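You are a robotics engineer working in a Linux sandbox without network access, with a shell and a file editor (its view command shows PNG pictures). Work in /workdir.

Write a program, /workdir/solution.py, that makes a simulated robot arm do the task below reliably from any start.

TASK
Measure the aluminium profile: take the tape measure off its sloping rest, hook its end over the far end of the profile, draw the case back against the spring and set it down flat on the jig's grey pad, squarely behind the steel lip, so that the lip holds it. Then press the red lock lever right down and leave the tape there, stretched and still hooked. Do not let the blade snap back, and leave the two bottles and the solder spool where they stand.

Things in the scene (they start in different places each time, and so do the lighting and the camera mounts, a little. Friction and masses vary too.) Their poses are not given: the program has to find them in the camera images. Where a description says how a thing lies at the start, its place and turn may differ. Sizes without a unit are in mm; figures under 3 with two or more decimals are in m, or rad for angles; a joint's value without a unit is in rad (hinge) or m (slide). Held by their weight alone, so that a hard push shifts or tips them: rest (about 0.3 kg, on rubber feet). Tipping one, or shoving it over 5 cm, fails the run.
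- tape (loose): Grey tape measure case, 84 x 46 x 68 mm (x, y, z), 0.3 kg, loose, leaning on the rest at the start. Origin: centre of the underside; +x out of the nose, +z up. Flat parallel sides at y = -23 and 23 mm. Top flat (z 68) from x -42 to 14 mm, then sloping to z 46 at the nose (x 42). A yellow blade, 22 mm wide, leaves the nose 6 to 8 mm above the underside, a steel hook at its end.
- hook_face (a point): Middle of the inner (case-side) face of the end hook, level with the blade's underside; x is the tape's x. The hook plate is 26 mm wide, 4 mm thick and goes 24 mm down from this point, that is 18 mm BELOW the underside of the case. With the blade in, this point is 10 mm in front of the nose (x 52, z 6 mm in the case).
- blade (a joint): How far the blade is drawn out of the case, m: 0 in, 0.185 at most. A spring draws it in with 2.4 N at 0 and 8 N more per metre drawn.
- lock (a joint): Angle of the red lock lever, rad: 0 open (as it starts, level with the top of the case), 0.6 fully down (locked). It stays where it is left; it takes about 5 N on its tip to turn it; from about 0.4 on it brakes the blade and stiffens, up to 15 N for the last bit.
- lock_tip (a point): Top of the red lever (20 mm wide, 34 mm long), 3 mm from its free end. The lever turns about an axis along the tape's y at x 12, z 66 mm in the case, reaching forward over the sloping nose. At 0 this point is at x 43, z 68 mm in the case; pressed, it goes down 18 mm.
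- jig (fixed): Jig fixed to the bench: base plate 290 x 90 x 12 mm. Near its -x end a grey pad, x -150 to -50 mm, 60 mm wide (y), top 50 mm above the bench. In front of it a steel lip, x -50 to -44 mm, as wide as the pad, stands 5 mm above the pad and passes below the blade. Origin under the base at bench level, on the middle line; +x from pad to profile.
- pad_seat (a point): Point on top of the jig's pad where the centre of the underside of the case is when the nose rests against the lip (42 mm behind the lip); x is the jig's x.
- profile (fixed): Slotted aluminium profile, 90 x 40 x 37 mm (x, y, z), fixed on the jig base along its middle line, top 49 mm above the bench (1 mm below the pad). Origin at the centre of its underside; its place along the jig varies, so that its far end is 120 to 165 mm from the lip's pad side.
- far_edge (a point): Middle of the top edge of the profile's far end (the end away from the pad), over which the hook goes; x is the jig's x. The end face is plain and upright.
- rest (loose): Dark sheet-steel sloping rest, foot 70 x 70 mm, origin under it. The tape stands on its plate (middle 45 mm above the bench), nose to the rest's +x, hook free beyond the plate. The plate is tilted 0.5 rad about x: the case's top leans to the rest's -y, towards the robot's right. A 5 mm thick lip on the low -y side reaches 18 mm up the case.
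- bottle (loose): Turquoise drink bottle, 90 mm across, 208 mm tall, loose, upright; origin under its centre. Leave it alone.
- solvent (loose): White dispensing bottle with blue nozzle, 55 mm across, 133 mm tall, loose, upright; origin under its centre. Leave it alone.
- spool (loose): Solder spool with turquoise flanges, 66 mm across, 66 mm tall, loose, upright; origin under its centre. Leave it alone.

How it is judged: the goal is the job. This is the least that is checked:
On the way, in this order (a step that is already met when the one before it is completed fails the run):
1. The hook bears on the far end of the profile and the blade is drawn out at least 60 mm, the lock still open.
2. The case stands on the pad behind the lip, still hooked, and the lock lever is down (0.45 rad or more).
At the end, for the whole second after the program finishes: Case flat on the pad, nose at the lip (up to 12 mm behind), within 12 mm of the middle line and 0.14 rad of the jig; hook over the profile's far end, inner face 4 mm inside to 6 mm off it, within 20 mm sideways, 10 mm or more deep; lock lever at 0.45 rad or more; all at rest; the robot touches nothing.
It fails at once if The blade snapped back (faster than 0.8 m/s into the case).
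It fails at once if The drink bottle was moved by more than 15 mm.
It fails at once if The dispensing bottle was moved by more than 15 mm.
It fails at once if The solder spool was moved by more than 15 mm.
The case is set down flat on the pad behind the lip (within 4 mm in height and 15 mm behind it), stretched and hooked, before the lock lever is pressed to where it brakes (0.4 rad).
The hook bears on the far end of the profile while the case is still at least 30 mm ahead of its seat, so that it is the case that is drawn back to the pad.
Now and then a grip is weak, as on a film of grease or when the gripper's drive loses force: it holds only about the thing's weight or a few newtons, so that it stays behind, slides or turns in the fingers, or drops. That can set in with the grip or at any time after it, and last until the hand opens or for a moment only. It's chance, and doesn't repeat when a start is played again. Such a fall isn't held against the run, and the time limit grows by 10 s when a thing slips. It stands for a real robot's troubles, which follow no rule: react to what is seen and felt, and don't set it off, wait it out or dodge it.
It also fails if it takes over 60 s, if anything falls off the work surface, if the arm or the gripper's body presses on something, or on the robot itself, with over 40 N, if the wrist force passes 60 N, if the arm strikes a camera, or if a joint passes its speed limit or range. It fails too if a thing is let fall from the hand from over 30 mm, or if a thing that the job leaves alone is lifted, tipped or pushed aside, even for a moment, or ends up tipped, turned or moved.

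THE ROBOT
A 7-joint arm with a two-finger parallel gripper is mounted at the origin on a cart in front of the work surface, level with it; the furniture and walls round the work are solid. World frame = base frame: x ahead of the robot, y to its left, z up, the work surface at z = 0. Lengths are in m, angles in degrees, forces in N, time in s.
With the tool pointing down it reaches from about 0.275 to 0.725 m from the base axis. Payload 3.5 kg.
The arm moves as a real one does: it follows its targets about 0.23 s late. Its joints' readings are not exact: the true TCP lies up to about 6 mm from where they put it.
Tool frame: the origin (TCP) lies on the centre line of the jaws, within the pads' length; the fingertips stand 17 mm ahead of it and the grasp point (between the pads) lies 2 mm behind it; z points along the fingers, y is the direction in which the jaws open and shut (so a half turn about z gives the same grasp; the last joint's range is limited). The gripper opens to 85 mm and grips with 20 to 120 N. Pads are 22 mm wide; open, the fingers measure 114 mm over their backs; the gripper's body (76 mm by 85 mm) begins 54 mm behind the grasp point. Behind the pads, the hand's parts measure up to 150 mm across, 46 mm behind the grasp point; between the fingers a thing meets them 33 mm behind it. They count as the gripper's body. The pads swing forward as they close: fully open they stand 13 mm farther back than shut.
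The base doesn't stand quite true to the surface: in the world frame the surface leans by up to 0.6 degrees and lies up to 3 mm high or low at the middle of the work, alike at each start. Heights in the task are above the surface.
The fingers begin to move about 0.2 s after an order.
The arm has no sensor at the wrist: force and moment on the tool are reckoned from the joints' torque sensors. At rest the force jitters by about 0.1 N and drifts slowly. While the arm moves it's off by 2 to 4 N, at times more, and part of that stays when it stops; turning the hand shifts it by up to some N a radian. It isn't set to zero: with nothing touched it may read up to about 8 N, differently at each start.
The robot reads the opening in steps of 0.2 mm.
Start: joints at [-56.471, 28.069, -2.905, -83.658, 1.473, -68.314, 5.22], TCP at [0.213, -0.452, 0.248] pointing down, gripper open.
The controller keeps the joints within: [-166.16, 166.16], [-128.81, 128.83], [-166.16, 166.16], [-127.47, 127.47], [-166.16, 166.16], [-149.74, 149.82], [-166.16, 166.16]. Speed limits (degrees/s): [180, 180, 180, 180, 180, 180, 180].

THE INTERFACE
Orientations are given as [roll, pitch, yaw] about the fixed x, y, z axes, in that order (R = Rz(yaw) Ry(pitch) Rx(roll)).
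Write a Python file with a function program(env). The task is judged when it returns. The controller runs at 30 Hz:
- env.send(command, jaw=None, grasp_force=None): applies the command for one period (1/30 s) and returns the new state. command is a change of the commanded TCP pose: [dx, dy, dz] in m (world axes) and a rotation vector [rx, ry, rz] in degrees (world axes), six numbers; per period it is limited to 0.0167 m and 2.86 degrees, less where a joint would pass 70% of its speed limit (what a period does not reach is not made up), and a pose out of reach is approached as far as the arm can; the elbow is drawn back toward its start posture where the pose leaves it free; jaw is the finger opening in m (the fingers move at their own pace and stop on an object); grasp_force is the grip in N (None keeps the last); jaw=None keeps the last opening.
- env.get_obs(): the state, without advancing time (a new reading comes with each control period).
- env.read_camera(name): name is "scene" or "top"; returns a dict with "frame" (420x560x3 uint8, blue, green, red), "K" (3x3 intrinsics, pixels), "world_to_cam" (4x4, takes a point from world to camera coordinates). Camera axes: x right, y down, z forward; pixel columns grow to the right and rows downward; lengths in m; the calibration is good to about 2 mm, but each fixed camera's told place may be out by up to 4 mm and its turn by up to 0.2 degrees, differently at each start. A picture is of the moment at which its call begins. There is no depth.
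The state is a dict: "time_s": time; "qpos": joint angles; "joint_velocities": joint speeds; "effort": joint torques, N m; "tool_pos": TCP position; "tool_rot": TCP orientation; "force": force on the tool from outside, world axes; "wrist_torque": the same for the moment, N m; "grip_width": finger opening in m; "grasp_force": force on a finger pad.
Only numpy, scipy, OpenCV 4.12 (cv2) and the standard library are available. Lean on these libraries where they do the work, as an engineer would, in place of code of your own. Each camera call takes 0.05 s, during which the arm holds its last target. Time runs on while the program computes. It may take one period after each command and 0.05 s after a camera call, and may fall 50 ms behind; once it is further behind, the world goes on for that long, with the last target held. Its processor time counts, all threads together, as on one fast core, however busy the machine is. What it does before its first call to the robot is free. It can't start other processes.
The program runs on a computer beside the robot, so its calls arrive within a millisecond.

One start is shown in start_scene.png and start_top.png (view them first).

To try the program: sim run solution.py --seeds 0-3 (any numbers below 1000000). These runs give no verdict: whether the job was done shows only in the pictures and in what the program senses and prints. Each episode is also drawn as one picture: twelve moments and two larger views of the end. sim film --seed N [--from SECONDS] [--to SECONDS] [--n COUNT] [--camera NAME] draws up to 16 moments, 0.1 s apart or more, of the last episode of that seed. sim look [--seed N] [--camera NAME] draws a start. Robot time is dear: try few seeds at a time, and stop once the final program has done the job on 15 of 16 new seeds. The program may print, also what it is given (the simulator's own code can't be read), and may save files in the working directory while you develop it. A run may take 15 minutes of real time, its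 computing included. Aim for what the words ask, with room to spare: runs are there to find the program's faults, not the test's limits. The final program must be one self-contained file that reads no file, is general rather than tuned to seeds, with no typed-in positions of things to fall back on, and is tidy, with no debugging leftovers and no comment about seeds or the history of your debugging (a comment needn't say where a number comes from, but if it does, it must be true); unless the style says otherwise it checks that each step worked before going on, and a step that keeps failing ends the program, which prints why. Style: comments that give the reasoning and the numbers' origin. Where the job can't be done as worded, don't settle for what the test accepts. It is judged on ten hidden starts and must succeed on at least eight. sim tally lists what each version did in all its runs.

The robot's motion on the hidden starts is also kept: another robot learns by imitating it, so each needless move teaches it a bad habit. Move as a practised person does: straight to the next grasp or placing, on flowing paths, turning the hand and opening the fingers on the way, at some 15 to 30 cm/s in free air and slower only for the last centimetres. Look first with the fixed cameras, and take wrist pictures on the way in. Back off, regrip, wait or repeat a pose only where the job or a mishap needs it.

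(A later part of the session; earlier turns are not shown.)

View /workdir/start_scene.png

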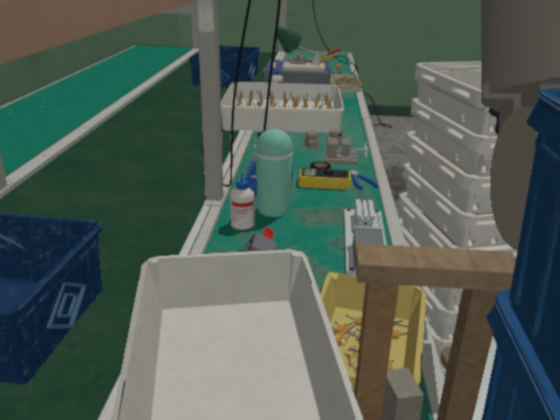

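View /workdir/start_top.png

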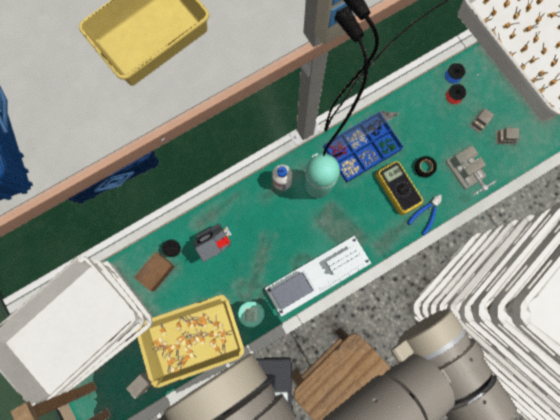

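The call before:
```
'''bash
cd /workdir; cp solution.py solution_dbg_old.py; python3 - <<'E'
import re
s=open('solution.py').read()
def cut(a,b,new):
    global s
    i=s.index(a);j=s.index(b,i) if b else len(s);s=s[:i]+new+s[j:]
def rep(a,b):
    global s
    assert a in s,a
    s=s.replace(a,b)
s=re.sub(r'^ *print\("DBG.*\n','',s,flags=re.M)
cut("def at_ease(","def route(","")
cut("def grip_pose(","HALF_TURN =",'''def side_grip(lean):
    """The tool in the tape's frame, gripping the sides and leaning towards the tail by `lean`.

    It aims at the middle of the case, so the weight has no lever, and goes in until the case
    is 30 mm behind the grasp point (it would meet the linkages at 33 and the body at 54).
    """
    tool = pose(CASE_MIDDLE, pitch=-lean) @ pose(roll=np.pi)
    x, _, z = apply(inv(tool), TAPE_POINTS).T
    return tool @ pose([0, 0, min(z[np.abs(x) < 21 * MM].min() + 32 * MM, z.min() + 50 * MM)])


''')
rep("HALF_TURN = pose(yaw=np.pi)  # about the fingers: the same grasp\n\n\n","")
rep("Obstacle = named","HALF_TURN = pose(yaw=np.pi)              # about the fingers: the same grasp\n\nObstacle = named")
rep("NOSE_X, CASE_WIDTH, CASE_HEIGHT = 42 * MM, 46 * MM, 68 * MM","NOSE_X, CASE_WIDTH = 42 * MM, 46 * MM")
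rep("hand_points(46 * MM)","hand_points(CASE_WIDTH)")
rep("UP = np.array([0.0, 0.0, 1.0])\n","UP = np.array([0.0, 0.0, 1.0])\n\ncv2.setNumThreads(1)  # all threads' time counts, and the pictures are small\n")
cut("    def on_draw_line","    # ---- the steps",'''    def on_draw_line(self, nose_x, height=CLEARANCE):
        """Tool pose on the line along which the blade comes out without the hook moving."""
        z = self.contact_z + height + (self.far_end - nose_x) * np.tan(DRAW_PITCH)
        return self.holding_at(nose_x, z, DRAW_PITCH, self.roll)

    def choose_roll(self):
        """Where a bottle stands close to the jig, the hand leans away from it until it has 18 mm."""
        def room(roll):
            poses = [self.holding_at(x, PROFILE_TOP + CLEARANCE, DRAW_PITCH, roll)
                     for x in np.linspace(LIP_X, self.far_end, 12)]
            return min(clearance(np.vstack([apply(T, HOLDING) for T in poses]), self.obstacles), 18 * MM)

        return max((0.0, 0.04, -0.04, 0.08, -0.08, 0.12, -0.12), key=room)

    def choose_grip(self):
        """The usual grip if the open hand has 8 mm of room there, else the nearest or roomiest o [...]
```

```bash
cd /workdir; sed -n '1,/^# -* the arm/p' solution.py
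```

```text
solution.py: 776
# ------------------------------------------------------------------------------- the arm

TICK = 1 / 30
LAG = 0.225                                           # s, by which the arm follows its targets
FAST, BRISK, SLOW, FEEL = 0.27, 0.11, 0.03, 0.012     # m/s; the arm is some 5 N/mm stiff, so
                                                      # the lag adds 1 N to a contact per mm/s
TURN = 1.0                                            # rad/s
GRIP = 60.0                                           # N
BUMP = 15.0                                           # N: well above the 2 to 4 N error in motion

Leg = namedtuple("Leg", "pose speed jaw", defaults=[None])


class Arm:
    """Follows smooth paths, stops at a contact and keeps an eye on the grip."""

    def __init__(self, env):
        self.env = env
        self.obs = env.get_obs()
        self.goal = self.sent = self.hand
        self.bias = np.zeros(6)                        # from the targets sent to the readings
        self.history = deque([(self.time - 1, self.sent)], maxlen=15)
        self.zero = np.array(self.obs["force"], float)  # what the force reads in free air
        self.stop_force = np.zeros(3)                  # the force at which a move was last cut short
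        self.jaw = None
        self.holding = self.weak = False
        self.full_force = GRIP                         # on a pad, when the grip was new

    @property
    def hand(self):
        return pose(self.obs["tool_pos"], *np.radians(self.obs["tool_rot"]))

    @property
    def time(self):
        return self.obs["time_s"]

    @property
    def force(self):
        return self.obs["force"] - self.zero

    def step(self, goal, free=False):
        """One control period towards the goal; in free air the offsets are learnt as well."""
        change = difference(self.sent, displaced(goal, -self.bias))
        change /= max(1, norm(change[:3]) / 0.016, norm(change[3:]) / 0.048)  # the controller's limits
        self.obs = self.env.send(np.r_[change[:3], np.degrees(change[3:])], jaw=self.jaw, grasp_force=GRIP)
        self.goal, self.sent = goal, displaced(self.sent, change)
        self.history.append((self.time, self.sent))
        if free:
            times, targets = zip(*self.history)
            errors = np.array([difference(T, self.hand) for T in targets])
            error = np.array([np.interp(self.time - LAG, times, e) for e in errors.T])
            self.bias += 0.06 * (error - self.bias)
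            self.zero += np.clip(0.15 * self.force, -0.3, 0.3)
        if self.obs["qpos"][1] > 80:  # from about 90 degrees on, the upper arm meets the bins
            raise Abort("the elbow is dropping towards the bench")
        if self.holding:
            # A sound grip's force stays within a few per cent, whatever the load.
            self.weak |= self.obs["grasp_force"] < 0.87 * self.full_force
            if self.obs["grip_width"] < 35 * MM:
                self.holding = False
                raise Mishap("the tape has left the fingers")

    def wait(self, seconds):
        for _ in range(round(seconds / TICK)):
            self.step(self.goal)

    def halt(self):
        """Call the target back to where the hand is, which takes the load off a contact."""
        # Joint friction leaves some 10 N of it, which a millimetre more takes off.
        self.step(shifted(self.hand, MM * self.force / max(norm(self.force), 5)))
        self.wait(LAG)

    def move(self, *legs, touch=None, until=lambda: False, settle=0.0):
        """Go through the legs without stopping. Returns False if it was cut short.

        A bump cuts it short, so does until(), and so does the force `touch` (a vector, N).
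        `settle` is time added at the end for the lagging arm to arrive.
        """
        poses, times = [self.goal], [0.0]
        for leg in legs:
            d = difference(poses[-1], leg.pose)
            times.append(times[-1] + max(norm(d[:3]) / leg.speed, norm(d[3:]) / TURN, 1e-3))
            poses.append(leg.pose)
        # Steady speed on each leg, averaged over 0.4 s: soft starts and stops, round corners.
        window = np.hanning(14)[1:-1]
        ticks = np.arange(1, (times[-1] + settle) / TICK + len(window) - 1) * TICK
        moments = np.clip(ticks[:, None] - TICK * np.arange(len(window)), 0, times[-1])
        poses = np.array(poses)
        places = np.stack([np.interp(moments, times, x) @ window for x in poses[:, :3, 3].T], 1) / window.sum()
        turns = Slerp(times, Rotation.from_matrix(poses[:, :3, :3]))
        clock = np.minimum(moments @ window / window.sum(), times[-1])
        limit = max(2 * BUMP, norm(self.force) + BUMP)
        for t, place, turn in zip(clock, places, turns(clock).as_matrix()):
            leg = legs[min(np.searchsorted(times[1:], t), len(legs) - 1)]
            if leg.jaw is not None:
                self.jaw = leg.jaw
            goal = np.eye(4)
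            goal[:3, :3], goal[:3, 3] = turn, place
            way = place - self.goal[:3, 3]
            self.step(goal, free=leg.speed > SLOW)
            touched = touch is not None and self.force @ touch > touch @ touch
            bumped = -self.force @ way > BUMP * norm(way) + 1e-6 or norm(self.force) > limit
            if touched or bumped or until():
                self.stop_force = self.force
                self.halt()
                return False
        return True

    def close(self):
        """Grip, and return the width at which the fingers came to rest."""
        self.jaw, self.weak = 0.0, False
        self.wait(0.3)  # the fingers start 0.2 s late
        for _ in range(30):
            before = self.obs["grip_width"]
            self.wait(2 * TICK)
            if before - self.obs["grip_width"] < 0.5 * MM:
                break
        self.holding, self.full_force = True, np.clip(self.obs["grasp_force"], 0.8 * GRIP, GRIP)
        return self.obs["grip_width"]

    def await_jaw(self, tolerance):
        for _ in range(30):
            if abs(self.obs["grip_width"] - self.jaw) < tolerance:
                break
            self.wait(TICK)

    def open(self, width):
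        self.jaw, self.holding = width, False
        self.await_jaw(12 * MM)


# ------------------------------------------------------------------------------ planning

def hand_points(width):
    """Points on the outside of the hand and wrist (tool frame) at an opening, by the task's sizes."""
    half = width / 2 / MM
    z = np.arange(17, -91, -12)
    fingers = np.interp(-z, [-17, 20, 48, 75], [half + 14, half + 15, half + 33, max(half + 33, 67)])
    depth = np.interp(-z, [20, 48], [11, 18])
    points = [np.c_[a * depth, b * fingers, z] for a in (-1, 0, 1) for b in (-1, 1)]
    around = np.arange(12) * np.pi / 6
    for back, radius in [(b, 45) for b in range(56, 220, 20)] + [(b, 75) for b in range(230, 350, 30)]:
        points.append(np.c_[radius * np.cos(around), radius * np.sin(around), np.full(12, -back)])
    return MM * np.vstack(points)


HOLDING = hand_points(CASE_WIDTH)


def clearance(points, obstacles):
    """Least distance from the points to the bottles and the spool."""
    gaps = []
    for centre, radius, height, rounding in obstacles:
        out = norm(points[:, :2] - centre, axis=1) - radius + rounding
        over = points[:, 2] - height + rounding
        gaps.append((np.hypot(out.clip(0), over.clip(0)) + np.maximum(out, over).clip(max=0)).min() - rounding)
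    return min(gaps)


def wrist_angle(hand):
    """How far the hand is turned from facing away from the base; the last joint allows 2.9."""
    x, y = hand[:2, 3]
    return np.angle(complex(hand[0, 0] - hand[1, 1], hand[1, 0] + hand[0, 1]) / complex(x, y))


def route(start, end, points, obstacles):
    """Free-air legs from start to end: straight if that leaves 25 mm, else the least detour that does."""
    def room(*poses):
        along = [between(A, B, s) for A, B in zip(poses, poses[1:]) for s in np.linspace(0, 1, 14)]
        return clearance(np.vstack([apply(T, points) for T in along]), obstacles)

    wanted = min([25 * MM] + [clearance(apply(T, points), obstacles) - 2 * MM for T in (start, end)])
    middle = between(start, end, 0.5)
    if abs(wrist_angle(start) - wrist_angle(end)) > 2.4:  # the short way round may cross the last joint's limit
        bearing = np.arctan2(middle[1, 3], middle[0, 3])
        middle = pose(middle[:3, 3], roll=np.pi, yaw=bearing + (wrist_angle(start) + wrist_angle(end)) / 2)
    side = np.cross(UP, end[:3, 3] - start[:3, 3])
    side /= norm(side) + 1e-9
    detours = product(np.arange(-5, 6) * 0.03, (0, 0.06, 0.12))
    for across, rise in sorted(detours, key=lambda d: d[0] ** 2 + 4 * d[1] ** 2):
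        via = shifted(middle, across * side + rise * UP)
        if room(start, via, end) >= wanted:
            return [Leg(via, FAST), Leg(end, FAST)]
    raise Abort("there is no way past the bottles")


def side_grip(lean):
    """The tool in the tape's frame, gripping the sides and leaning towards the tail by `lean`.

    It aims at the middle of the case, so the weight has no lever, and goes in until the case
    is 30 mm behind the grasp point (it would meet the linkages at 33 and the body at 54).
    """
    tool = pose(CASE_MIDDLE, pitch=-lean) @ pose(roll=np.pi)
    x, _, z = apply(inv(tool), TAPE_POINTS).T
    return tool @ pose([0, 0, min(z[np.abs(x) < 21 * MM].min() + 32 * MM, z.min() + 50 * MM)])


def like(hand, other):
    """The hand's pose or its half turn, whichever is nearer to the other."""
    return hand if hand[:3, 1] @ other[:3, 1] > 0 else hand @ HALF_TURN


# ------------------------------------------------------------------------------- the job

LEAN = 0.35            # leaning back, the hand leaves the lever and the blade in the top camera's view
OPENING = 74 * MM      # 14 mm on each side of the case, for the errors of camera and arm
CARRY_HEIGHT = 0.1     # of the case's underside: the hook passes 16 mm over the spool, 27 over the lip
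OVERSHOOT = 12 * MM    # the hook is let down this far beyond the profile's end
# The hook reaches only 18 mm below the case: 14 go to its hold and 4 to the case's clearance
# over the profile. Drawn with the nose a little down, the case then climbs to clear the lip.
CLEARANCE, DRAW_PITCH = 4 * MM, 0.05
LIP_GAP = 7 * MM       # the nose is let down this far behind the lip
TOUCH = 7.0            # N
TRIES = 3
# In front of the case the fingertips meet something firm 11 mm below its top, so the lever is
# pressed 17 mm from its axis, where 11.6 mm of travel turn it all the way. There it takes
# about 18 N to bring it to its stop; the arm's lag adds up to 10 N to the force asked for.
PRESS_X, PRESS_FORCE, PRESS_LEAN = 29 * MM, 24.0, 0.45


class Job:
    def __init__(self, env):
        self.env = env
        self.first = View(env.read_camera("top"))
        scene = env.read_camera("scene")
        self.jig = find_jig(self.first)
        self.on_rest = find_tape_on_rest(self.first)
        self.nudge = {"top": (0, 0), "scene": scene_nudge(scene, self.jig, self.on_rest)}
        self.far_end = find_far_end(self.first, View(scene, self.nudge["scene"]), self.jig)
        self.obstacles = find_obstacles(self.first)
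        self.tape = self.on_rest        # where it last stood
        self.grip = side_grip(LEAN)     # the tool in the tape's frame
        self.hooked = False             # whether it was found standing with its hook in place
        self.overshoot = OVERSHOOT
        self.roll = self.choose_roll()  # of the tape, while it is hooked and drawn
        self.arm = Arm(env)
        self.home = self.arm.hand

    def run(self):
        for attempt in range(TRIES + 2):
            try:
                if attempt:
                    self.search()
                if not (self.hooked and self.is_seated(self.tape)):
                    self.pick()
                    if not self.hooked:
                        self.carry()
                        self.hook()
                    self.draw()
                    self.seat()
                return self.lock()
            except Mishap as what:
                print(f"Mishap: {what}.")
        raise Abort("too many mishaps")

    # ---- what is seen and felt

    def view(self, name):
        shade = [(solid, self.arm.hand @ T) for solid, T in HAND_SHADE]
        return View(self.env.read_camera(name), self.nudge[name], shade, [REAR_EDGE, LEVER_END] if name == "scene" else [REAR_EDGE])

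    @property
    def held(self):
        """Pose of the held tape."""
        return self.arm.hand @ inv(self.grip)

    def nose(self, tape=None):
        """The lower edge of the tape's nose, in the jig's frame."""
        return apply(inv(self.jig) @ (self.held if tape is None else tape), [NOSE_X, 0, 0])

    def is_seated(self, tape):
        """Within half of what the task allows."""
        x, y, _ = self.nose(tape)
        return abs(x - LIP_X) < 6 * MM and abs(y) < 6 * MM and norm(difference(self.jig, tape)[3:]) < 0.07

    def update_grip(self, tape):
        """Take note of where the held tape was seen. Returns whether it has slipped."""
        if tape is None:
            return True
        change = difference(np.eye(4), inv(self.held) @ tape)
        self.grip = inv(tape) @ self.arm.hand
        # Less than this can be the arm's own error, which changes as the hand turns.
        return norm(change[[0, 2]]) > 11 * MM or norm(change[3:]) > 0.1

    def look_in_hand(self):
        return self.update_grip(find_tape_in_hand([self.view("scene"), self.view("top")], self.held))

    def felt_height(self, z):
        """Correct the grip so that the nose is at the height at which it was just felt."""
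        self.grip = inv(shifted(self.held, (z - self.nose()[2]) * UP)) @ self.arm.hand

    def floor(self, points):
        """Height of the bench or the jig under each point."""
        x, y, _ = apply(inv(self.jig), points).T / MM
        end = self.far_end / MM
        blocks = [(-160, 130, 45, 12), (-150, -50, 30, 50), (end - 90, end, 20, 49)]
        heights = MM * np.array([z * ((x > x0) & (x < x1) & (np.abs(y) < w)) for x0, x1, w, z in blocks])
        return heights.max(0)

    # ---- where the hand has to be

    def holding_at(self, nose_x, z, pitch=0.0, roll=0.0):
        """Tool pose that puts the lower edge of the nose at (nose_x, 0, z) in the jig."""
        return self.jig @ pose([nose_x, 0, z], roll, pitch) @ pose([-NOSE_X, 0, 0]) @ self.grip

    @property
    def hook_x(self):
        """Where the nose is when the hook is let down."""
        return self.far_end + self.overshoot - (HOOK_FACE[0] - NOSE_X)

    @property
    def contact_z(self):
        """Height of the nose on the profile; rolled, the case touches at the profile's edge."""
        return PROFILE_TOP + 20 * MM * abs(self.roll)

    def on_draw_line(self, nose_x, height=CLEARANCE):
        """Tool pose on the line along which the blade comes out without the hook moving."""
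        z = self.contact_z + height + (self.far_end - nose_x) * np.tan(DRAW_PITCH)
        return self.holding_at(nose_x, z, DRAW_PITCH, self.roll)

    def choose_roll(self):
        """Where a bottle stands close to the jig, the hand leans away from it until it has 18 mm."""
        def room(roll):
            poses = [self.holding_at(x, PROFILE_TOP + CLEARANCE, DRAW_PITCH, roll)
                     for x in np.linspace(LIP_X, self.far_end, 12)]
            return min(clearance(np.vstack([apply(T, HOLDING) for T in poses]), self.obstacles), 18 * MM)

        return max((0.0, 0.04, -0.04, 0.08, -0.08, 0.12, -0.12), key=room)

    def choose_grip(self):
        """The usual grip if the open hand has 8 mm of room there, else the nearest or roomiest one."""
        things = list(self.obstacles)
        if norm(difference(self.tape, self.on_rest)[:3]) > 35 * MM:  # the empty rest is in the way too
            things.append(Obstacle(self.on_rest[:2, 3], 42 * MM, 62 * MM, 0.0))

        def room(grip):
            points = apply(self.tape @ grip, hand_points(OPENING))
            return min(clearance(points, things), np.min(points[:, 2] - self.floor(points)), 8 * MM)

        # With the hand more than about 0.8 rad off upright, the elbow drops towards the bench.
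        grips = [side_grip(share * LEAN) for share in (1, 0.75, 1.5, 0.5, 2, 0)]
        grips = [grip for grip in grips if -(self.tape @ grip)[2, 2] > np.cos(0.8)]
        if not grips:
            raise Abort("the tape has fallen over, and its sides cannot be reached")
        grip = max(grips, key=room)
        if room(grip) < -3 * MM:  # the hand's model is a little larger than the hand
            raise Abort("there is no room for the hand round the tape")
        return grip if abs(wrist_angle(self.tape @ grip)) < 2.4 else grip @ HALF_TURN

    # ---- the steps

    def close_on_case(self):
        if abs(self.arm.close() - CASE_WIDTH) > 4 * MM:
            raise Mishap("the fingers did not close squarely on the case")

    def pick(self):
        """Come in along the fingers, slowing down as they pass round the case, and grip it."""
        arm = self.arm
        self.grip = self.choose_grip()
        grasp = self.tape @ self.grip
        before, around, almost = (grasp @ pose([0, 0, -back * MM]) for back in (65, 35, 12))
        before[2, 3] = max(before[2, 3], 0.11)  # the fingers pass over the jig and the spool
        arm.jaw = OPENING
        if not arm.move(*route(arm.goal, before, hand_points(OPENING), self.obstacles),
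                        Leg(around, BRISK), Leg(almost, 2.5 * SLOW), Leg(grasp, 1.5 * SLOW)):
            raise Mishap("the hand met something on its way to the tape")
        self.close_on_case()

    def carry(self):
        """Straight up, which frees the case from the rest's lip, and on to above the profile's end."""
        arm = self.arm
        grasp = arm.goal
        lowest = apply(grasp @ inv(self.grip), TAPE_POINTS)[:, 2].min()
        lifted = shifted(grasp, max(70 * MM - lowest, 10 * MM) * UP)  # all of it above the jig and the spool
        above = self.holding_at(self.hook_x, CARRY_HEIGHT, DRAW_PITCH, self.roll)
        points = np.vstack([HOLDING, apply(inv(self.grip), TAPE_POINTS)])
        legs = [Leg(lifted, BRISK)] + route(lifted, above, points, self.obstacles)

        def weak_at_start():
            return arm.weak and norm(difference(grasp, arm.hand)[:2]) < 6 * MM

        for _ in range(TRIES):
            if not weak_at_start() and arm.move(*legs, until=weak_at_start, settle=0.15):
                return
            if weak_at_start():
                print("The grip is weak: putting the tape back to grip it afresh.")
                arm.move(Leg(shifted(grasp, 6 * MM * UP), 2 * SLOW), Leg(grasp, SLOW), touch=TOUCH * UP, settle=0.1)
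                arm.open(OPENING)
                arm.move(Leg(grasp, SLOW))
                self.close_on_case()
            else:  # the tape hangs low and has met something: go on from higher up
                higher = shifted(arm.goal, 25 * MM * UP)
                legs = [Leg(higher, BRISK)] + route(higher, shifted(above, 20 * MM * UP), points, self.obstacles)
        raise Mishap("the tape could not be carried to the profile")

    def hook(self):
        """Let the hook down beyond the profile's end until the case is felt on the profile."""
        arm = self.arm
        too_upright = self.grip[0, 2] < np.sin(0.6 * LEAN)  # the hand would hide the tape from the top camera
        if self.look_in_hand() or arm.weak or too_upright:
            return self.regrip_on_profile()
        for _ in range(TRIES):
            over, near, under = (self.on_draw_line(self.hook_x, h * MM) for h in (24, 5, -14))
            unopposed = arm.move(Leg(over, BRISK), Leg(near, SLOW), Leg(under, FEEL),
                                 touch=TOUCH * UP, until=lambda: arm.weak, settle=LAG)
            if unopposed or arm.weak:  # the case gives way in the fingers
                self.look_in_hand()
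                return self.regrip_on_profile()
            if self.nose()[2] < self.contact_z + 9 * MM:
                return self.felt_height(self.contact_z)
            # Stopped about 18 mm early: the hook has come down on the profile, or the tape has slid.
            arm.move(Leg(shifted(arm.goal, 25 * MM * UP), BRISK), settle=0.15)
            if self.look_in_hand():
                return self.regrip_on_profile()
            self.overshoot += OVERSHOOT
        raise Abort("the hook does not go down over the profile's end")

    def regrip_on_profile(self):
        """Stand the case on the profile, hook beyond its end and blade in, and grip it afresh."""
        print("The grip is not as it should be: gripping the tape afresh on the profile.")
        arm = self.arm
        over, near, under = (self.holding_at(self.hook_x, PROFILE_TOP + h * MM) for h in (24, 6, -14))
        legs = [Leg(shifted(over, 15 * MM * UP), BRISK), Leg(over, BRISK), Leg(near, SLOW), Leg(under, FEEL)]
        arm.move(*[leg for leg in legs[:-1] if leg.pose[2, 3] < arm.goal[2, 3] + 5 * MM], legs[-1],
                 touch=TOUCH * UP, settle=LAG)
        arm.open(OPENING)
        x, y, _ = self.nose()
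        self.tape = self.jig @ pose([x - NOSE_X, y, PROFILE_TOP])
        self.grip = like(shifted(side_grip(LEAN), [0, self.grip[1, 3], 0]), self.grip)
        if not arm.move(Leg(self.tape @ self.grip, 2 * SLOW), settle=0.15):
            raise Mishap("the hand met the tape")
        seen = find_tape_from_above(self.view("top"), self.tape)
        if seen is None:
            raise Mishap("the tape does not stand on the profile")
        if norm(difference(self.tape, seen)[:2]) > 3 * MM:
            arm.move(Leg(seen @ self.grip, 2 * SLOW))
        self.close_on_case()
        self.tape, self.grip = seen, inv(seen) @ arm.hand

    def draw(self):
        """Draw the case back over the lip; the hook takes hold in the first, slower stretch."""
        arm = self.arm
        end = LIP_X - LIP_GAP

        def weak_on_the_way():
            return arm.weak and self.nose()[0] > LIP_X + 25 * MM

        for _ in range(TRIES + 1):
            x = self.nose()[0]
            if not arm.move(Leg(self.on_draw_line(x), SLOW), Leg(self.on_draw_line(max(x - 25 * MM, end)), 2 * SLOW),
                            Leg(self.on_draw_line(end), BRISK), until=weak_on_the_way, settle=0.12):
                self.let_blade_in()
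                self.look_in_hand()
                self.regrip_on_profile()
                continue
            top = self.view("top")
            if not blade_shows(top, self.jig, self.far_end):
                print("The hook has not taken hold: hooking it again.")
                self.overshoot += OVERSHOOT / 2
                self.carry()
                self.hook()
                continue
            if not self.update_grip(find_tape_from_above(top, self.held)) and not arm.weak:
                return
            self.look_in_hand()
            if self.nose()[0] < LIP_X - 2 * MM:
                return
        raise Abort("the case cannot be drawn back to the pad")

    def let_blade_in(self):
        """Take a slipping case forward again, so that it can be let go without the blade snapping.

        The hand keeps its height, as lifting it could free the hook, and only yields to what drags.
        """
        arm = self.arm
        self.look_in_hand()
        for _ in range(2 * TRIES):
            way = (self.hook_x - self.nose()[0]) * self.jig[:3, 0]
            if arm.move(Leg(shifted(arm.goal, way + 1.5 * MM * UP), 2 * SLOW), settle=0.15):
                return
        raise Mishap("the case is stuck on the jig")

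    def seat(self):
        """Level the case just over the pad, feel forward for the lip, then down for the pad."""
        arm = self.arm
        ahead = self.jig[:3, 0]
        x, z = LIP_X - LIP_GAP, PAD_TOP + 2 * MM
        for _ in range(TRIES + 1):
            met = not arm.move(Leg(self.holding_at(x, z + 2 * MM), SLOW), Leg(self.holding_at(x, z), 1.5 * FEEL),
                               Leg(self.holding_at(LIP_X + 6 * MM, z), 1.5 * FEEL),
                               until=lambda: arm.force[2] > TOUCH or arm.force @ ahead < -TOUCH, settle=LAG)
            nose = self.nose()
            if met and arm.stop_force @ ahead < -0.6 * TOUCH and nose[0] > LIP_X - 5 * MM:
                break
            if not met and arm.weak:  # a weak grip gives way at the lip
                break
            if not met:               # passed over the lip
                arm.move(Leg(self.holding_at(x, z), SLOW))
                z -= 3 * MM
            elif nose[2] > PAD_TOP + 5 * MM:  # came down on the lip, or the case hangs low
                x, z = x - 4 * MM, nose[2] - 2 * MM
            else:                     # met the pad early
                x, z = nose[0], nose[2] + MM
        else:
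            raise Mishap("the lip was not felt")
        if arm.move(Leg(shifted(arm.goal, -12 * MM * UP), FEEL), touch=TOUCH * UP, settle=LAG) and not arm.weak:
            raise Mishap("the pad was not felt")
        self.tape = self.jig @ pose([LIP_X - NOSE_X, self.nose()[1], PAD_TOP])
        arm.open(64 * MM)

    def lock(self):
        """Press the lever with the rear edge of the shut fingertips, and make sure of the result."""
        arm = self.arm
        # The hand's sideways offset as it held the case puts the shut fingers on its middle.
        side = self.grip[1, 3]

        def fingertip(x, z):
            tool = self.tape @ pose([x, side, z], pitch=-PRESS_LEAN) @ pose(roll=np.pi) @ pose(-FINGERTIP)
            return like(tool, arm.goal)

        over = fingertip(12 * MM, 84 * MM)
        if norm(difference(arm.goal, over)[:3]) < 0.1:  # the fingers shut once their tips have cleared the case
            clear = shifted(arm.goal, (over[2, 3] - arm.goal[2, 3] - 15 * MM) * UP)
            legs = [Leg(clear, BRISK), Leg(over, BRISK, jaw=0.0)]
        else:
            arm.jaw = 0.0
            legs = route(arm.goal, shifted(over, 30 * MM * UP), HOLDING, self.obstacles) + [Leg(over, BRISK)]
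        if not arm.move(*legs, settle=0.2):
            raise Mishap("the hand met something over the tape")
        arm.await_jaw(4 * MM)
        top = self.view("top")
        if not blade_shows(top, self.jig, self.far_end):
            raise Mishap("the tape did not stay behind the lip")
        error = fingertip_error(top, like(arm.hand, self.tape @ side_grip(LEAN)))
        x = PRESS_X - error
        for _ in range(TRIES):
            arm.move(Leg(fingertip(x, 79 * MM), 2.5 * SLOW), Leg(fingertip(x, 76 * MM), SLOW), touch=3 * UP)
            travel = self.press()
            arm.move(Leg(fingertip(x, 80 * MM), BRISK), Leg(fingertip(0.0, 110 * MM), BRISK), settle=0.1)
            top = self.view("top")
            if not (lever_shows(top, self.tape) and blade_shows(top, self.jig, self.far_end)):
                raise Abort("the tape came off its place under the press")
            if 9 * MM < travel < 18 * MM and not lever_shows(self.view("scene"), self.tape):
                print(f"Done: hooked, seated {self.nose(self.tape)[1] / MM:+.0f} mm from the middle line, "
                      f"lever pressed {travel / MM:.1f} mm to its stop.")
                return
            # A short travel means the press was too near the lever's axis, a long one too far from it.
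            x += 4 * MM if travel < 12 * MM else -4 * MM
        raise Abort("the lock lever does not go down")

    def press(self):
        """Push down, slower as the force rises, to the lever's stop. Returns the travel under load."""
        arm = self.arm
        start, touched = arm.goal[2, 3], None
        while arm.force[2] < PRESS_FORCE and start - arm.goal[2, 3] < 40 * MM:
            speed = np.clip(MM * (PRESS_FORCE - arm.force[2]), 5 * MM, 22 * MM)
            arm.step(shifted(arm.goal, -speed * TICK * UP))
            if touched is None and arm.force[2] > 3:
                touched = arm.hand[2, 3]
        travel = np.inf if touched is None else touched - arm.hand[2, 3]
        arm.halt()
        return travel

    # ---- after a mishap

    def search(self):
        """Put down whatever is held, clear the top camera's view and find the tape again."""
        arm = self.arm
        if arm.holding:
            arm.holding = False
            arm.move(Leg(shifted(arm.goal, -0.13 * UP), SLOW), touch=TOUCH * UP)
        if arm.obs["grip_width"] > 20 * MM:
            arm.open(OPENING)
        clear = arm.goal @ pose([0, 0, -50 * MM])
        clear[2, 3] = max(clear[2, 3], 0.15)
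        if not arm.move(Leg(clear, BRISK), *route(clear, self.home, hand_points(OPENING), self.obstacles), settle=0.1):
            raise Mishap("the hand met something as it withdrew")
        top = View(self.env.read_camera("top"))
        stretched = blade_shows(top, self.jig, self.far_end)
        body = np.vstack([CASE.points[::2], CASE.corners] + ([] if stretched else [HOOK.corners]))
        self.tape = find_fallen_tape(top, self.first, self.tape, self.on_rest, self.floor, body)
        # Standing on the profile's end it may be hooked with the blade too short to show.
        x, y, _ = self.nose(self.tape)
        askew = difference(self.jig, self.tape)[3:]
        at_end = -45 * MM < x - self.far_end < 25 * MM and norm(askew[:2]) < 0.12 and abs(askew[2]) < 0.4
        self.hooked = (stretched or at_end) and abs(y) < 25 * MM


def program(env):
    try:
        Job(env).run()
    except Abort as why:
        print(f"Stopped: {why}.")
```

```text
"""Hook a tape measure over a profile, draw its case back behind the jig's lip and lock it.

The fixed cameras find everything by fitting the edges of simple solids, whose sizes are the
task's. All poses live in the top camera's version of the world: the scene camera is shifted
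to agree with it at the jig, and the held tape is measured against the arm's own reading, so
the errors of the cameras and of the arm drop out of the distance between tape and jig.
The last millimetres (pad, lip, lever) are done by feel.

Poses are 4 x 4 matrices; lengths are in m (model outlines in mm), angles in rad.
"""
from collections import deque, namedtuple
from itertools import product

import cv2
import numpy as np
from numpy.linalg import inv, norm
from scipy.spatial import ConvexHull
from scipy.spatial.transform import Rotation, Slerp

MM = 1e-3
UP = np.array([0.0, 0.0, 1.0])

cv2.setNumThreads(1)  # all threads' time counts, and the pictures are small


class Abort(Exception):
    """The job cannot go on; the message says why."""


class Mishap(Exception):
    """The tape is not where it should be and has to be looked for again."""


# ------------------------------------------------------------------------------ geometry

def pose(xyz=(0, 0, 0), roll=0.0, pitch=0.0, yaw=0.0):
    T = np.eye(4)
    T[:3, :3] = Rotation.from_euler("xyz", [roll, pitch, yaw]).as_matrix()
    T[:3, 3] = xyz
    return T


def apply(T, points):
    return np.asarray(points) @ T[:3, :3].T + T[:3, 3]


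def shifted(T, offset):
    """T moved by an offset given in world axes."""
    out = T.copy()
    out[:3, 3] += offset
    return out


def difference(A, B):
    """Shift and rotation vector, in world axes, that lead from A to B."""
    return np.r_[B[:3, 3] - A[:3, 3], Rotation.from_matrix(B[:3, :3] @ A[:3, :3].T).as_rotvec()]


def displaced(T, change):
    """The inverse of difference(): T moved by a shift and a rotation vector."""
    out = shifted(T, change[:3])
    out[:3, :3] = Rotation.from_rotvec(change[3:]).as_matrix() @ T[:3, :3]
    return out


def between(A, B, share):
    return displaced(A, share * difference(A, B))


def grid(*axes):
    return np.stack(np.meshgrid(*axes, indexing="ij"), -1).reshape(-1, len(axes)).astype(float)


class Solid:
    """Convex prism: an (x, z) outline in mm, extruded over y = +-half_width."""

    def __init__(self, outline, half_width, step=4.0):
        n = len(outline)
        self.corners = MM * np.array([(x, y, z) for y in (-half_width, half_width) for x, z in outline])
        self.planes = np.unique(ConvexHull(self.corners).equations.round(9), axis=0)
        edges = [(s + i, s + (i + 1) % n) for s in (0, n) for i in range(n)] + [(i, i + n) for i in range(n)]
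        points, tangents = [], []
        for i, j in edges:
            edge = self.corners[j] - self.corners[i]
            count = int(norm(edge) / (step * MM))
            points += [self.corners[i] + edge * k / count for k in range(1, count)]
            tangents += [edge / norm(edge)] * (count - 1)
        self.points, self.tangents = np.array(points), np.array(tangents)

    def hides(self, points, eye):
        """Which of the points have this solid between them and the eye."""
        gap = points @ self.planes[:, :3].T + self.planes[:, 3] + 0.2 * MM
        rate = (eye - points) @ self.planes[:, :3].T
        rate[np.abs(rate) < 1e-12] = 1e-12
        enter = np.where(rate < 0, -gap / rate, 0).max(1)
        leave = np.where(rate > 0, -gap / rate, 1).min(1)
        return np.maximum(enter, 0) < leave


def box(x0, x1, half_width, z0, z1, step=4.0):
    return Solid([(x0, z0), (x1, z0), (x1, z1), (x0, z1)], half_width, step)


# The tape, in its own frame. Of the lever only the top face counts.
CASE = Solid([(-42, 0), (42, 0), (42, 46), (14, 68), (-42, 68)], 23)
LEVER = box(12, 46, 10, 67.5, 68.5, step=2.0)
HOOK = box(52, 56, 13, -18, 8)
TAPE = [CASE, LEVER]
TAPE_POINTS = np.vstack([CASE.points, LEVER.points, HOOK.corners])
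LEVER_FACE = MM * grid(np.arange(17, 44, 5), [-5, 0, 5], [68.6])
CASE_MIDDLE = MM * np.array([0, 0, 34])
HOOK_FACE = MM * np.array([52, 0, 6])
NOSE_X, CASE_WIDTH = 42 * MM, 46 * MM
REST_TILT, REST_HEIGHT = 0.5, 45 * MM

# The jig, in its own frame. In the pictures the plate ends 10 mm behind the pad.
PLATE = box(-160, 130, 45, 0, 12, step=6.0)
PLATE_TOP = box(-160, 130, 45, 11.5, 12.5)
PAD = box(-150, -50, 30, 12, 50)
LIP = box(-50, -44, 30, 12, 55)
PLATE_MIDDLE = pose([-15 * MM, 0, 0])
LIP_X, PAD_TOP, PROFILE_TOP = -50 * MM, 50 * MM, 49 * MM

# What the hand hides from the cameras, as (solid, pose in the tool frame): wrist, palm, fingers.
HAND_SHADE = [(box(-35, 35, 44, -330, -105), pose()), (box(-26, 26, 40, -105, -63), pose()),
              (box(-11, 11, 8, -57, 15), pose([0, 29 * MM, 0])), (box(-11, 11, 8, -57, 15), pose([0, -29 * MM, 0]))]
# The hand's shadow wipes out the case's rear top edge and draws a false one beside it.
REAR_EDGE = box(-43, -41, 22, 67, 69, step=1.0)
# Seen from behind, the palm cuts off the lever's end at a place too uncertain to go by.
LEVER_END = box(28, 47, 11, 67, 69, step=1.0)

FINGERTIP = MM * np.array([-11, 0, 17])  # the rear edge of the shut fingertips, in the tool frame

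HALF_TURN = pose(yaw=np.pi)              # about the fingers: the same grasp

Obstacle = namedtuple("Obstacle", "centre radius height rounding")


# -------------------------------------------------------------------------------- vision

def matness(bgr):
    """1 on the green mat, in light or shade; 0 on grey and white things."""
    return np.clip(4 * (bgr[..., 1] - bgr[..., 2]) / (bgr[..., 1] + bgr[..., 2] + 10), 0, 1)


def redness(bgr):
    return np.clip(2 * (bgr[..., 2] - bgr[..., :2].max(-1)) / (bgr[..., 2] + 20) - 0.2, 0, 1)


def yellowness(bgr):
    return np.clip(2.5 * (bgr[..., 1:].min(-1) - bgr[..., 0]) / (bgr[..., 2] + 20), 0, 1)


def edge_field(image):
    """Edge direction as (cos, sin) of twice its angle, of length 1 on any clear edge."""
    gx, gy = (cv2.Sobel(image, cv2.CV_32F, dx, 1 - dx) / 8 for dx in (1, 0))
    xx, yy, xy = (gx * gx).sum(-1), (gy * gy).sum(-1), (gx * gy).sum(-1)
    return np.dstack([xx - yy, 2 * xy]) / (xx + yy + 60)[..., None]


class View:
    """One picture with its calibration.

    `shade` lists (solid, pose) pairs that hide things; `masks` are solids that move with a
    model and cover those of its edges that are not to be trusted.
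    """

    def __init__(self, shot, nudge=(0, 0), shade=(), masks=()):
        self.image = shot["frame"].astype(np.float32)
        self.K = np.array(shot["K"], float)
        self.K[:2, 2] += nudge
        self.from_world = np.array(shot["world_to_cam"], float)
        self.eye = inv(self.from_world)[:3, 3]
        self.shade, self.masks = list(shade), list(masks)

    def project(self, points):
        q = apply(self.from_world, points) @ self.K.T
        return q[..., :2] / q[..., 2:]

    def at_height(self, pixel, z):
        ray = self.from_world[:3, :3].T @ inv(self.K) @ [pixel[0], pixel[1], 1]
        return self.eye + ray * (z - self.eye[2]) / ray[2]

    def sample(self, pixels):
        pixels = np.asarray(pixels, np.float32)
        return cv2.remap(self.image, pixels[..., 0], pixels[..., 1], cv2.INTER_CUBIC,
                         borderMode=cv2.BORDER_REPLICATE)

    def patch(self, T, xs, ys, z):
        """The picture resampled on the plane at height z of frame T: rows are ys, columns xs."""
        gx, gy = np.meshgrid(xs, ys)
        return self.sample(self.project(apply(T, np.stack([gx, gy, np.full_like(gx, z)], -1))))

    def sees(self, T, points, solids):
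        seen = np.ones(len(points), bool)
        for solid, where in [(s, T) for s in solids] + self.shade:
            back = inv(where)
            seen &= ~solid.hides(apply(back @ T, points), apply(back, self.eye))
        return seen

    def outline(self, T, solids):
        """Visible edge points of a model at T, their pixels and the edges' normals there."""
        points = np.vstack([s.points for s in solids])
        seen = self.sees(T, points, solids + self.masks)
        points, tangents = points[seen], np.vstack([s.tangents for s in solids])[seen]
        pixels = self.project(apply(T, points))
        along = self.project(apply(T, points + MM * tangents)) - pixels
        return points, pixels, along[:, ::-1] * [1, -1] / (norm(along, axis=1, keepdims=True) + 1e-9)

    def match_edges(self, T, solids, reach):
        """For each visible edge point, the best picture edge within `reach` pixels across it."""
        points, pixels, normals = self.outline(T, solids)
        if not len(points):
            return points, pixels, normals, np.zeros(0)
        offsets = np.arange(-reach - 1, reach + 1.01, 0.25)
        lines = pixels[:, None] + offsets[:, None] * normals[:, None]
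        along = (normals[:, ::-1] * [1, -1])[:, None]
        colours = sum(self.sample(lines + k * along) for k in (-1, 0, 1)) / 3
        slope = norm(colours[:, 6:] - colours[:, :-6], axis=2)
        offsets, inner = offsets[4:-4], slope[:, 1:-1]
        peaks = inner * ((inner >= slope[:, 2:]) & (inner >= slope[:, :-2]))
        best = np.argmax(np.sqrt(peaks) * np.exp(-0.5 * (offsets / reach) ** 2), axis=1)
        # Steps under 6 grey levels are noise; from 36 on an edge counts in full.
        weights = np.clip((peaks[np.arange(len(best)), best] - 6) / 30, 0, 1)
        return points, pixels + offsets[best, None] * normals, normals, weights


def fit_edges(views, solids, place, spread, reaches=(3, 2, 1.5)):
    """Fit the pose place(p) to the pictures' edges, p being about 0 +- spread.

    Returns the pose and the share of the visible edges that the pictures confirm.
    """
    spread = np.array(spread, float)
    p, unit = np.zeros(len(spread)), np.eye(len(spread))
    for reach in reaches:
        matches = [view.match_edges(place(p * spread), solids, reach) for view in views]

        def misses(q):
            T = place(q * spread)
            return np.concatenate([((view.project(apply(T, points)) - pixels) * normals).sum(1)
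                                   for view, (points, pixels, normals, _) in zip(views, matches)])

        weights = np.concatenate([m[3] for m in matches])
        start = misses(p)
        slopes = np.stack([(misses(p + 0.01 * e) - start) / 0.01 for e in unit], 1)
        step = np.zeros(len(p))
        for _ in range(6):  # reweighted least squares: false matches lose their say
            w = weights / (1 + ((start + slopes @ step) / (0.3 * reach)) ** 2) ** 2
            step = -np.linalg.solve(slopes.T @ (w[:, None] * slopes) + unit, slopes.T @ (w * start) + p)
        p = p + step
    return place(p * spread), np.sum(weights * (np.abs(misses(p)) < 0.7)) / max(len(weights), 1)


def best_tape_pose(views, poses, shifts):
    """Of the given tape poses, each moved by any of the shifts, the one that looks most like it.

    The score adds the share of edges and, at half weight, the share of red lever that are
    found where they should be. Returns (score, pose).
    """
    cues, half = [], 70  # pixels round the tape: its length and the widest shift
    for view in views:
        corner = np.round(view.project(apply(poses[0], CASE_MIDDLE))) - half
        window = cv2.getRectSubPix(view.image, (2 * half + 1,) * 2, tuple(corner + half))
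        cues.append((corner, edge_field(window), redness(window)))
    best = (-np.inf, None)
    for T in poses:
        score, middle = np.zeros(len(shifts)), apply(T, CASE_MIDDLE)
        for view, (corner, field, red) in zip(views, cues):
            moves = np.round(view.project(middle + shifts) - view.project(middle)).astype(int)
            _, first, back = np.unique(moves @ [1, 1000], return_index=True, return_inverse=True)

            def look_up(cue, pixels):
                at = np.clip(np.round(pixels - corner).astype(int) + moves[first, None], 0, 2 * half)
                return cue[at[..., 1], at[..., 0]]

            _, pixels, normals = (a[::2] for a in view.outline(T, TAPE))
            twice = np.c_[normals[:, 0] ** 2 - normals[:, 1] ** 2, 2 * normals.prod(1)]
            lever = view.project(apply(T, LEVER_FACE[view.sees(T, LEVER_FACE, [CASE])]))
            score += (np.einsum("spk,pk->s", look_up(field, pixels), twice) / (len(pixels) + 10)
                      + 0.5 * look_up(red, lever).sum(1) / (len(lever) + 4))[back]
        best = max(best, (score.max() / len(views), shifted(T, shifts[score.argmax()])), key=lambda b: b[0])
    return best


def find_jig(top):
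    """The plate is a 290 x 90 mm patch that is not green, with the mat all round it."""
    cell = 0.01
    xs, ys = np.arange(0.15, 0.85, cell), np.arange(-0.7, 0.7, cell)
    mat = matness(top.patch(np.eye(4), xs, ys, 12 * MM))
    gx, gy = np.meshgrid(*[np.arange(-17, 18) * cell] * 2)
    best = (-1.0,)
    for yaw in np.radians(np.arange(0, 180, 4)):
        u, v = np.abs(gx * np.cos(yaw) + gy * np.sin(yaw)), np.abs(gy * np.cos(yaw) - gx * np.sin(yaw))
        inside = np.clip((0.145 - u) / cell + 0.5, 0, 1) * np.clip((0.045 - v) / cell + 0.5, 0, 1)
        rim = ((u < 0.165) & (v < 0.065)) * (1 - inside)
        _, score, _, (i, j) = cv2.minMaxLoc(cv2.filter2D(mat, -1, rim / rim.sum() - inside / inside.sum()))
        best = max(best, (score, xs[i], ys[j], yaw))
    _, x, y, yaw = best

    def refine(T, solids, reaches):
        return fit_edges([top], solids, lambda p: T @ pose([p[0], p[1], 0], yaw=p[2]), [0.01, 0.01, 0.05], reaches)

    plate, _ = refine(pose([x, y, 0], yaw=yaw) @ inv(PLATE_MIDDLE), [PLATE], (4, 3, 2))
    # The plate fits either way round; the pad's outline tells which end is which.
    turned = plate @ PLATE_MIDDLE @ pose(yaw=np.pi) @ inv(PLATE_MIDDLE)
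    jig, support = max((refine(T, [PLATE, PAD], (2, 1.5)) for T in (plate, turned)), key=lambda f: f[1])
    if support < 0.5:
        raise Abort("the jig is not to be seen")
    return jig


def scene_nudge(shot, jig, tape):
    """Pixel shift that makes the scene camera agree with the top camera at the jig.

    Seen end on, the jig's cross edges lie 2 pixels apart and are easily mixed up. So the lip
    is left out, and the red lever, which cannot be mistaken, gives the row to start from.
    """
    scene = View(shot, masks=[box(-56, -40, 32, 40, 60)])
    lever = scene.project(apply(tape, LEVER_FACE.mean(0)))
    around = grid(*[np.arange(-14, 15)] * 2)
    colours = scene.sample((lever + around)[None])[0]
    red = (colours[:, 2] - colours[:, :2].max(1) - 15).clip(0) * (redness(colours) > 0.3)
    # In the pictures the middle of the red lies about a pixel above that of the lever's model.
    first = red @ around / red.sum() + [0, 1] if red.sum() > 100 else np.zeros(2)
    across = scene.from_world[:2, :3]
    pixel = apply(scene.from_world, jig[:3, 3])[2] / scene.K[0, 0]
    fits = [fit_edges([scene], [PLATE_TOP, PAD], lambda p: shifted(jig, (start * pixel + p) @ across),
                      [3 * MM] * 2, (2, 1.5, 1.5)) for start in first + grid([-2.5, 0, 2.5], [0])]
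    seen, _ = max(fits, key=lambda f: f[1])
    return scene.project(seen[:3, 3]) - scene.project(jig[:3, 3])


def find_far_end(top, scene, jig):
    """x of the profile's far end in the jig (70 to 115 mm by the task).

    From above the profile is white on white but for the dark line of its near end, 90 mm
    before the far one; the scene camera sees the far end itself against the bench. The two
    have to point to the same place, give or take a few millimetres.
    """
    xs, ys = np.arange(-50, 150) * MM, np.arange(-18, 19, 2) * MM
    ends = np.flatnonzero((xs > 66 * MM) & (xs < 120 * MM))
    side = scene.patch(jig, xs, ys, PROFILE_TOP).mean(0)
    above = top.patch(jig, xs, ys, PROFILE_TOP).mean((0, 2))
    # Blur makes the bright profile look about 3 mm longer than it is in the scene picture.
    far = np.array([norm(side[e - 2:e + 3].mean(0) - side[e + 4:e + 9].mean(0)) for e in ends])
    near = np.array([above[e - 89:e - 85].mean() - above[e - 95:e - 91].mean() for e in ends])
    near = cv2.dilate(np.clip(near, 0, 40)[None], np.ones((1, 9)))[0]
    return xs[ends[np.argmax(far * (1 + near / 40))]]


def find_obstacles(top):
    """Each of the three things shows from above as a disc of known size, height and colour."""
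    def turquoise(c):
        return np.clip((c[..., 1] - c[..., 2]) / 25, 0, 1) * np.clip((c[..., 0] - c[..., 2]) / 12, 0, 1)

    def pale(c):
        return np.clip(c.min(-1) / 160, 0, 1) * np.clip((c[..., 1] - c[..., 2] + 15) / 25, 0, 1)

    def blue_in_white(c):
        return np.clip((c[..., 0] - c[..., 1]) / 30, 0, 1) - (1 - matness(c)) * np.clip(c.min(-1) / 120, 0, 1)

    cell = 3 * MM
    xs, ys = np.arange(0.3, 0.85, cell), np.arange(-0.5, 0.3, cell)
    obstacles = []
    # disc's colour, radius and height; the thing's radius, height and the rounding of its top
    for colour, disc, z, *size in ((turquoise, 45 * MM, 163 * MM, 45 * MM, 208 * MM, 45 * MM),
                                   (blue_in_white, 13 * MM, 110 * MM, 28 * MM, 133 * MM, 25 * MM),
                                   (pale, 33 * MM, 66 * MM, 33 * MM, 66 * MM, 0.0)):
        image = top.patch(np.eye(4), xs, ys, z)
        gy, gx = np.mgrid[-20:21, -20:21] * cell
        r, twice = np.hypot(gx, gy), 2 * np.arctan2(gy, gx)
        inside, rim, ring = r < disc, (r > disc + 2 * MM) & (r < disc + 12 * MM), np.abs(r - disc) < cell
        field = edge_field(image)
        score = cv2.filter2D(colour(image), -1, inside / inside.sum() - (colour is not turquoise) * rim / rim.sum())
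        for k, wave in enumerate((np.cos, np.sin)):
            score += cv2.filter2D(field[..., k], -1, ring * wave(twice) / ring.sum())
        i, j = cv2.minMaxLoc(score)[3]
        obstacles.append(Obstacle(np.array([xs[i], ys[j]]), *size))
    return obstacles


def blobs(mask, least):
    """Centre pixels of the mask's patches of at least that area."""
    count, _, stats, centres = cv2.connectedComponentsWithStats(mask.astype(np.uint8))
    return [centres[i] for i in range(1, count) if stats[i, cv2.CC_STAT_AREA] >= least]


def in_reach(point):
    return 0.25 < norm(point[:2]) < 0.8


def find_tape_on_rest(top):
    """The rest fixes the tape's tilt and height; the red lever says where to try each heading."""
    lever = LEVER_FACE.mean(0)
    height = REST_HEIGHT + lever[2] * np.cos(REST_TILT)
    best = (-np.inf, None)
    for pixel in blobs(redness(top.image) > 0.7, 25):
        spot = top.at_height(pixel, height)
        if in_reach(spot):
            poses = [pose(spot, roll=REST_TILT, yaw=yaw) @ pose(-lever) for yaw in np.radians(np.arange(0, 360, 6))]
            best = max(best, best_tape_pose([top], poses, MM * grid([-2.5, 0, 2.5], [-2.5, 0, 2.5], [0])),
                       key=lambda b: b[0])
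    score, T = best
    if score < 0.5:
        raise Abort("the tape is not to be seen on its rest")
    return fit_edges([top], TAPE, lambda p: displaced(T, np.array([p[0], p[1], 0, 0, 0, p[2]])),
                     [3 * MM, 3 * MM, 0.1])[0]


def turned(tape, pitch):
    return tape @ pose(CASE_MIDDLE, pitch=pitch) @ pose(-CASE_MIDDLE)


def find_tape_in_hand(views, expected):
    """The tape between the fingers, where it can have slid or turned; None if it is not seen."""
    def search(poses, reach):
        along = np.arange(-reach, reach + 1, 2.5)
        shifts = MM * grid(along, np.arange(-10, 11, 2.5), along[along < 20])  # the palm stops it going up
        return best_tape_pose(views, poses, shifts @ expected[:3, :3].T)

    def refine(T, pitch_spread):
        return fit_edges(views, TAPE, lambda p: turned(shifted(T, p[:3]), p[3]),
                         [4 * MM] * 3 + [pitch_spread], (2, 1.5))[0]

    score, T = search([expected], 10)
    # The pictures give the pitch to about 0.07 rad: that of a tape that has not moved is known better.
    if score > 0.6 and norm(difference(expected, refine(T, 0.1))[3:]) < 0.12:
        return refine(T, 0.003)
    score, T = search([turned(expected, pitch) for pitch in np.arange(-14, 15) * 0.1], 50)
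    return refine(T, 0.1) if score > 0.55 else None


def find_tape_from_above(top, expected):
    """The tape within 15 mm of where it is expected, at that height and tilt; else None."""
    score, T = best_tape_pose([top], [expected], MM * grid(*[np.arange(-15, 16, 2.5)] * 2, [0]))
    T, _ = fit_edges([top], TAPE, lambda p: shifted(T, [p[0], p[1], 0]), [3 * MM] * 2, (2, 1.5))
    return T if score > 0.55 else None


def find_fallen_tape(top, first, last, on_rest, floor, body):
    """The tape anywhere on the bench or the jig: on a face, leaning, or back on its rest.

    It is looked for where it `last` stood, and where the picture has turned grey or red since
    the `first`. From above its height does not show and its tilt only poorly; they follow from
    letting the points `body` sink onto floor(points), the height of what lies under them.
    """
    def settled(T, steps):
        """T lowered along the camera's ray, and tilted by up to so many steps to lie lowest."""
        middle = apply(T, CASE_MIDDLE)
        pixel = top.project(middle)
        tilts = Rotation.from_rotvec(grid(*[np.arange(-steps, steps + 1) * 0.024] * 2, [0])).as_matrix()
        spokes = (apply(T, body) - middle) @ tilts.transpose(0, 2, 1)
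        for _ in range(2):  # where it is depends a little on how high it is
            heights = (floor((middle + spokes).reshape(-1, 3)).reshape(len(tilts), -1) - spokes[..., 2]).max(1)
            middle = top.at_height(pixel, heights.min())
        out = pose(middle)
        out[:3, :3] = tilts[heights.argmin()] @ T[:3, :3]
        return out @ pose(-CASE_MIDDLE)

    def fitted(T, tilt):
        middle = best_tape_pose([top], [T], MM * grid(*[np.arange(-6, 7, 1.5)] * 2, [0]))[1] @ pose(CASE_MIDDLE)
        return fit_edges([top], TAPE, lambda p: displaced(middle, np.r_[p[:2], 0, p[2:]]) @ pose(-CASE_MIDDLE),
                         [3 * MM, 3 * MM, tilt, tilt, 0.1])[0]

    def rated(T, bonus):
        return best_tape_pose([top], [T], np.zeros((1, 3)))[0] + bonus, T

    on_bench = cv2.blur(matness(first.image), (61, 61)) > 0.25
    changed = on_bench & (norm(top.image - first.image, axis=2) > 30)
    grey = (changed * (1 - matness(top.image))).astype(np.float32)
    pixels = blobs(cv2.blur(grey, (17, 17)) > 0.6, 10) + [top.project(apply(last, CASE_MIDDLE))]
    pixels += blobs(changed & (redness(top.image) > 0.5), 10)
    # (roll, pitch): upright, leaning or lying to either side, on its tail, upside down
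    lies = [(0, -0.1), (0.8, 0), (-0.8, 0), (np.pi / 2, 0), (-np.pi / 2, 0), (0, -np.pi / 2), (np.pi, 0)]
    shifts = MM * grid(*[np.arange(-33, 34, 3)] * 2, [0])
    rough, tried = [], []
    for pixel in pixels:
        spot = top.at_height(pixel, 0.05)
        if in_reach(spot) and all(norm(pixel - other) > 8 for other in tried):
            tried.append(pixel)
            for roll, pitch in lies:
                poses = [pose(spot, roll, pitch, yaw) @ pose(-CASE_MIDDLE) for yaw in np.radians(np.arange(0, 360, 12))]
                rough.append(best_tape_pose([top], poses, shifts))
    # A pose that stands by itself is preferred to one that needs something to lean on.
    askew = [displaced(on_rest, np.r_[0, 0, 0, 0, 0, yaw]) for yaw in np.arange(-3, 4) * 0.1]
    found = [rated(fitted(best_tape_pose([top], askew, shifts)[1], 1e-3), 0.06)]
    for _, T in sorted(rough, key=lambda f: -f[0])[:6]:
        found += [rated(fitted(settled(T, 12), 1e-3), 0.06), rated(settled(fitted(T, 0.2), 0), 0.0)]
    score, T = max(found, key=lambda f: f[0])
    if score < 0.5:
        raise Abort("the tape is nowhere to be seen")
    return T


def fingertip_error(top, hand):
    """How far the shut fingertips are ahead of the arm's reading, seen against the red lever."""
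    xs = MM * np.arange(-4, 26, 0.5)
    strip = top.patch(hand, xs, MM * np.arange(-4, 5, 2), FINGERTIP[2]).mean(0)
    red = strip[:, 2] - strip[:, 0]
    if red.max() < 50:
        raise Mishap("the lever is not under the fingertips")
    # The pads' front edge is 11 mm from their middle; in the picture it shows at about 8.
    return xs[np.argmax(red > red.max() / 2)] - 8 * MM


def lever_shows(view, tape):
    """Whether there is red at the open lever's place: from above always, from behind until it is down."""
    return redness(view.sample(view.project(apply(tape, LEVER_FACE[6:15]))[None])).mean() > 0.2


def blade_shows(top, jig, far_end):
    """Whether the yellow blade is out to the profile's end; the hook's tab covers its last 12 mm."""
    strip = top.patch(jig, far_end - MM * np.arange(24, 40, 2), MM * np.arange(-24, 25, 2), 60 * MM)
    return np.mean(yellowness(strip).max(0) > 0.6) > 0.4


# ------------------------------------------------------------------------------- the arm
```

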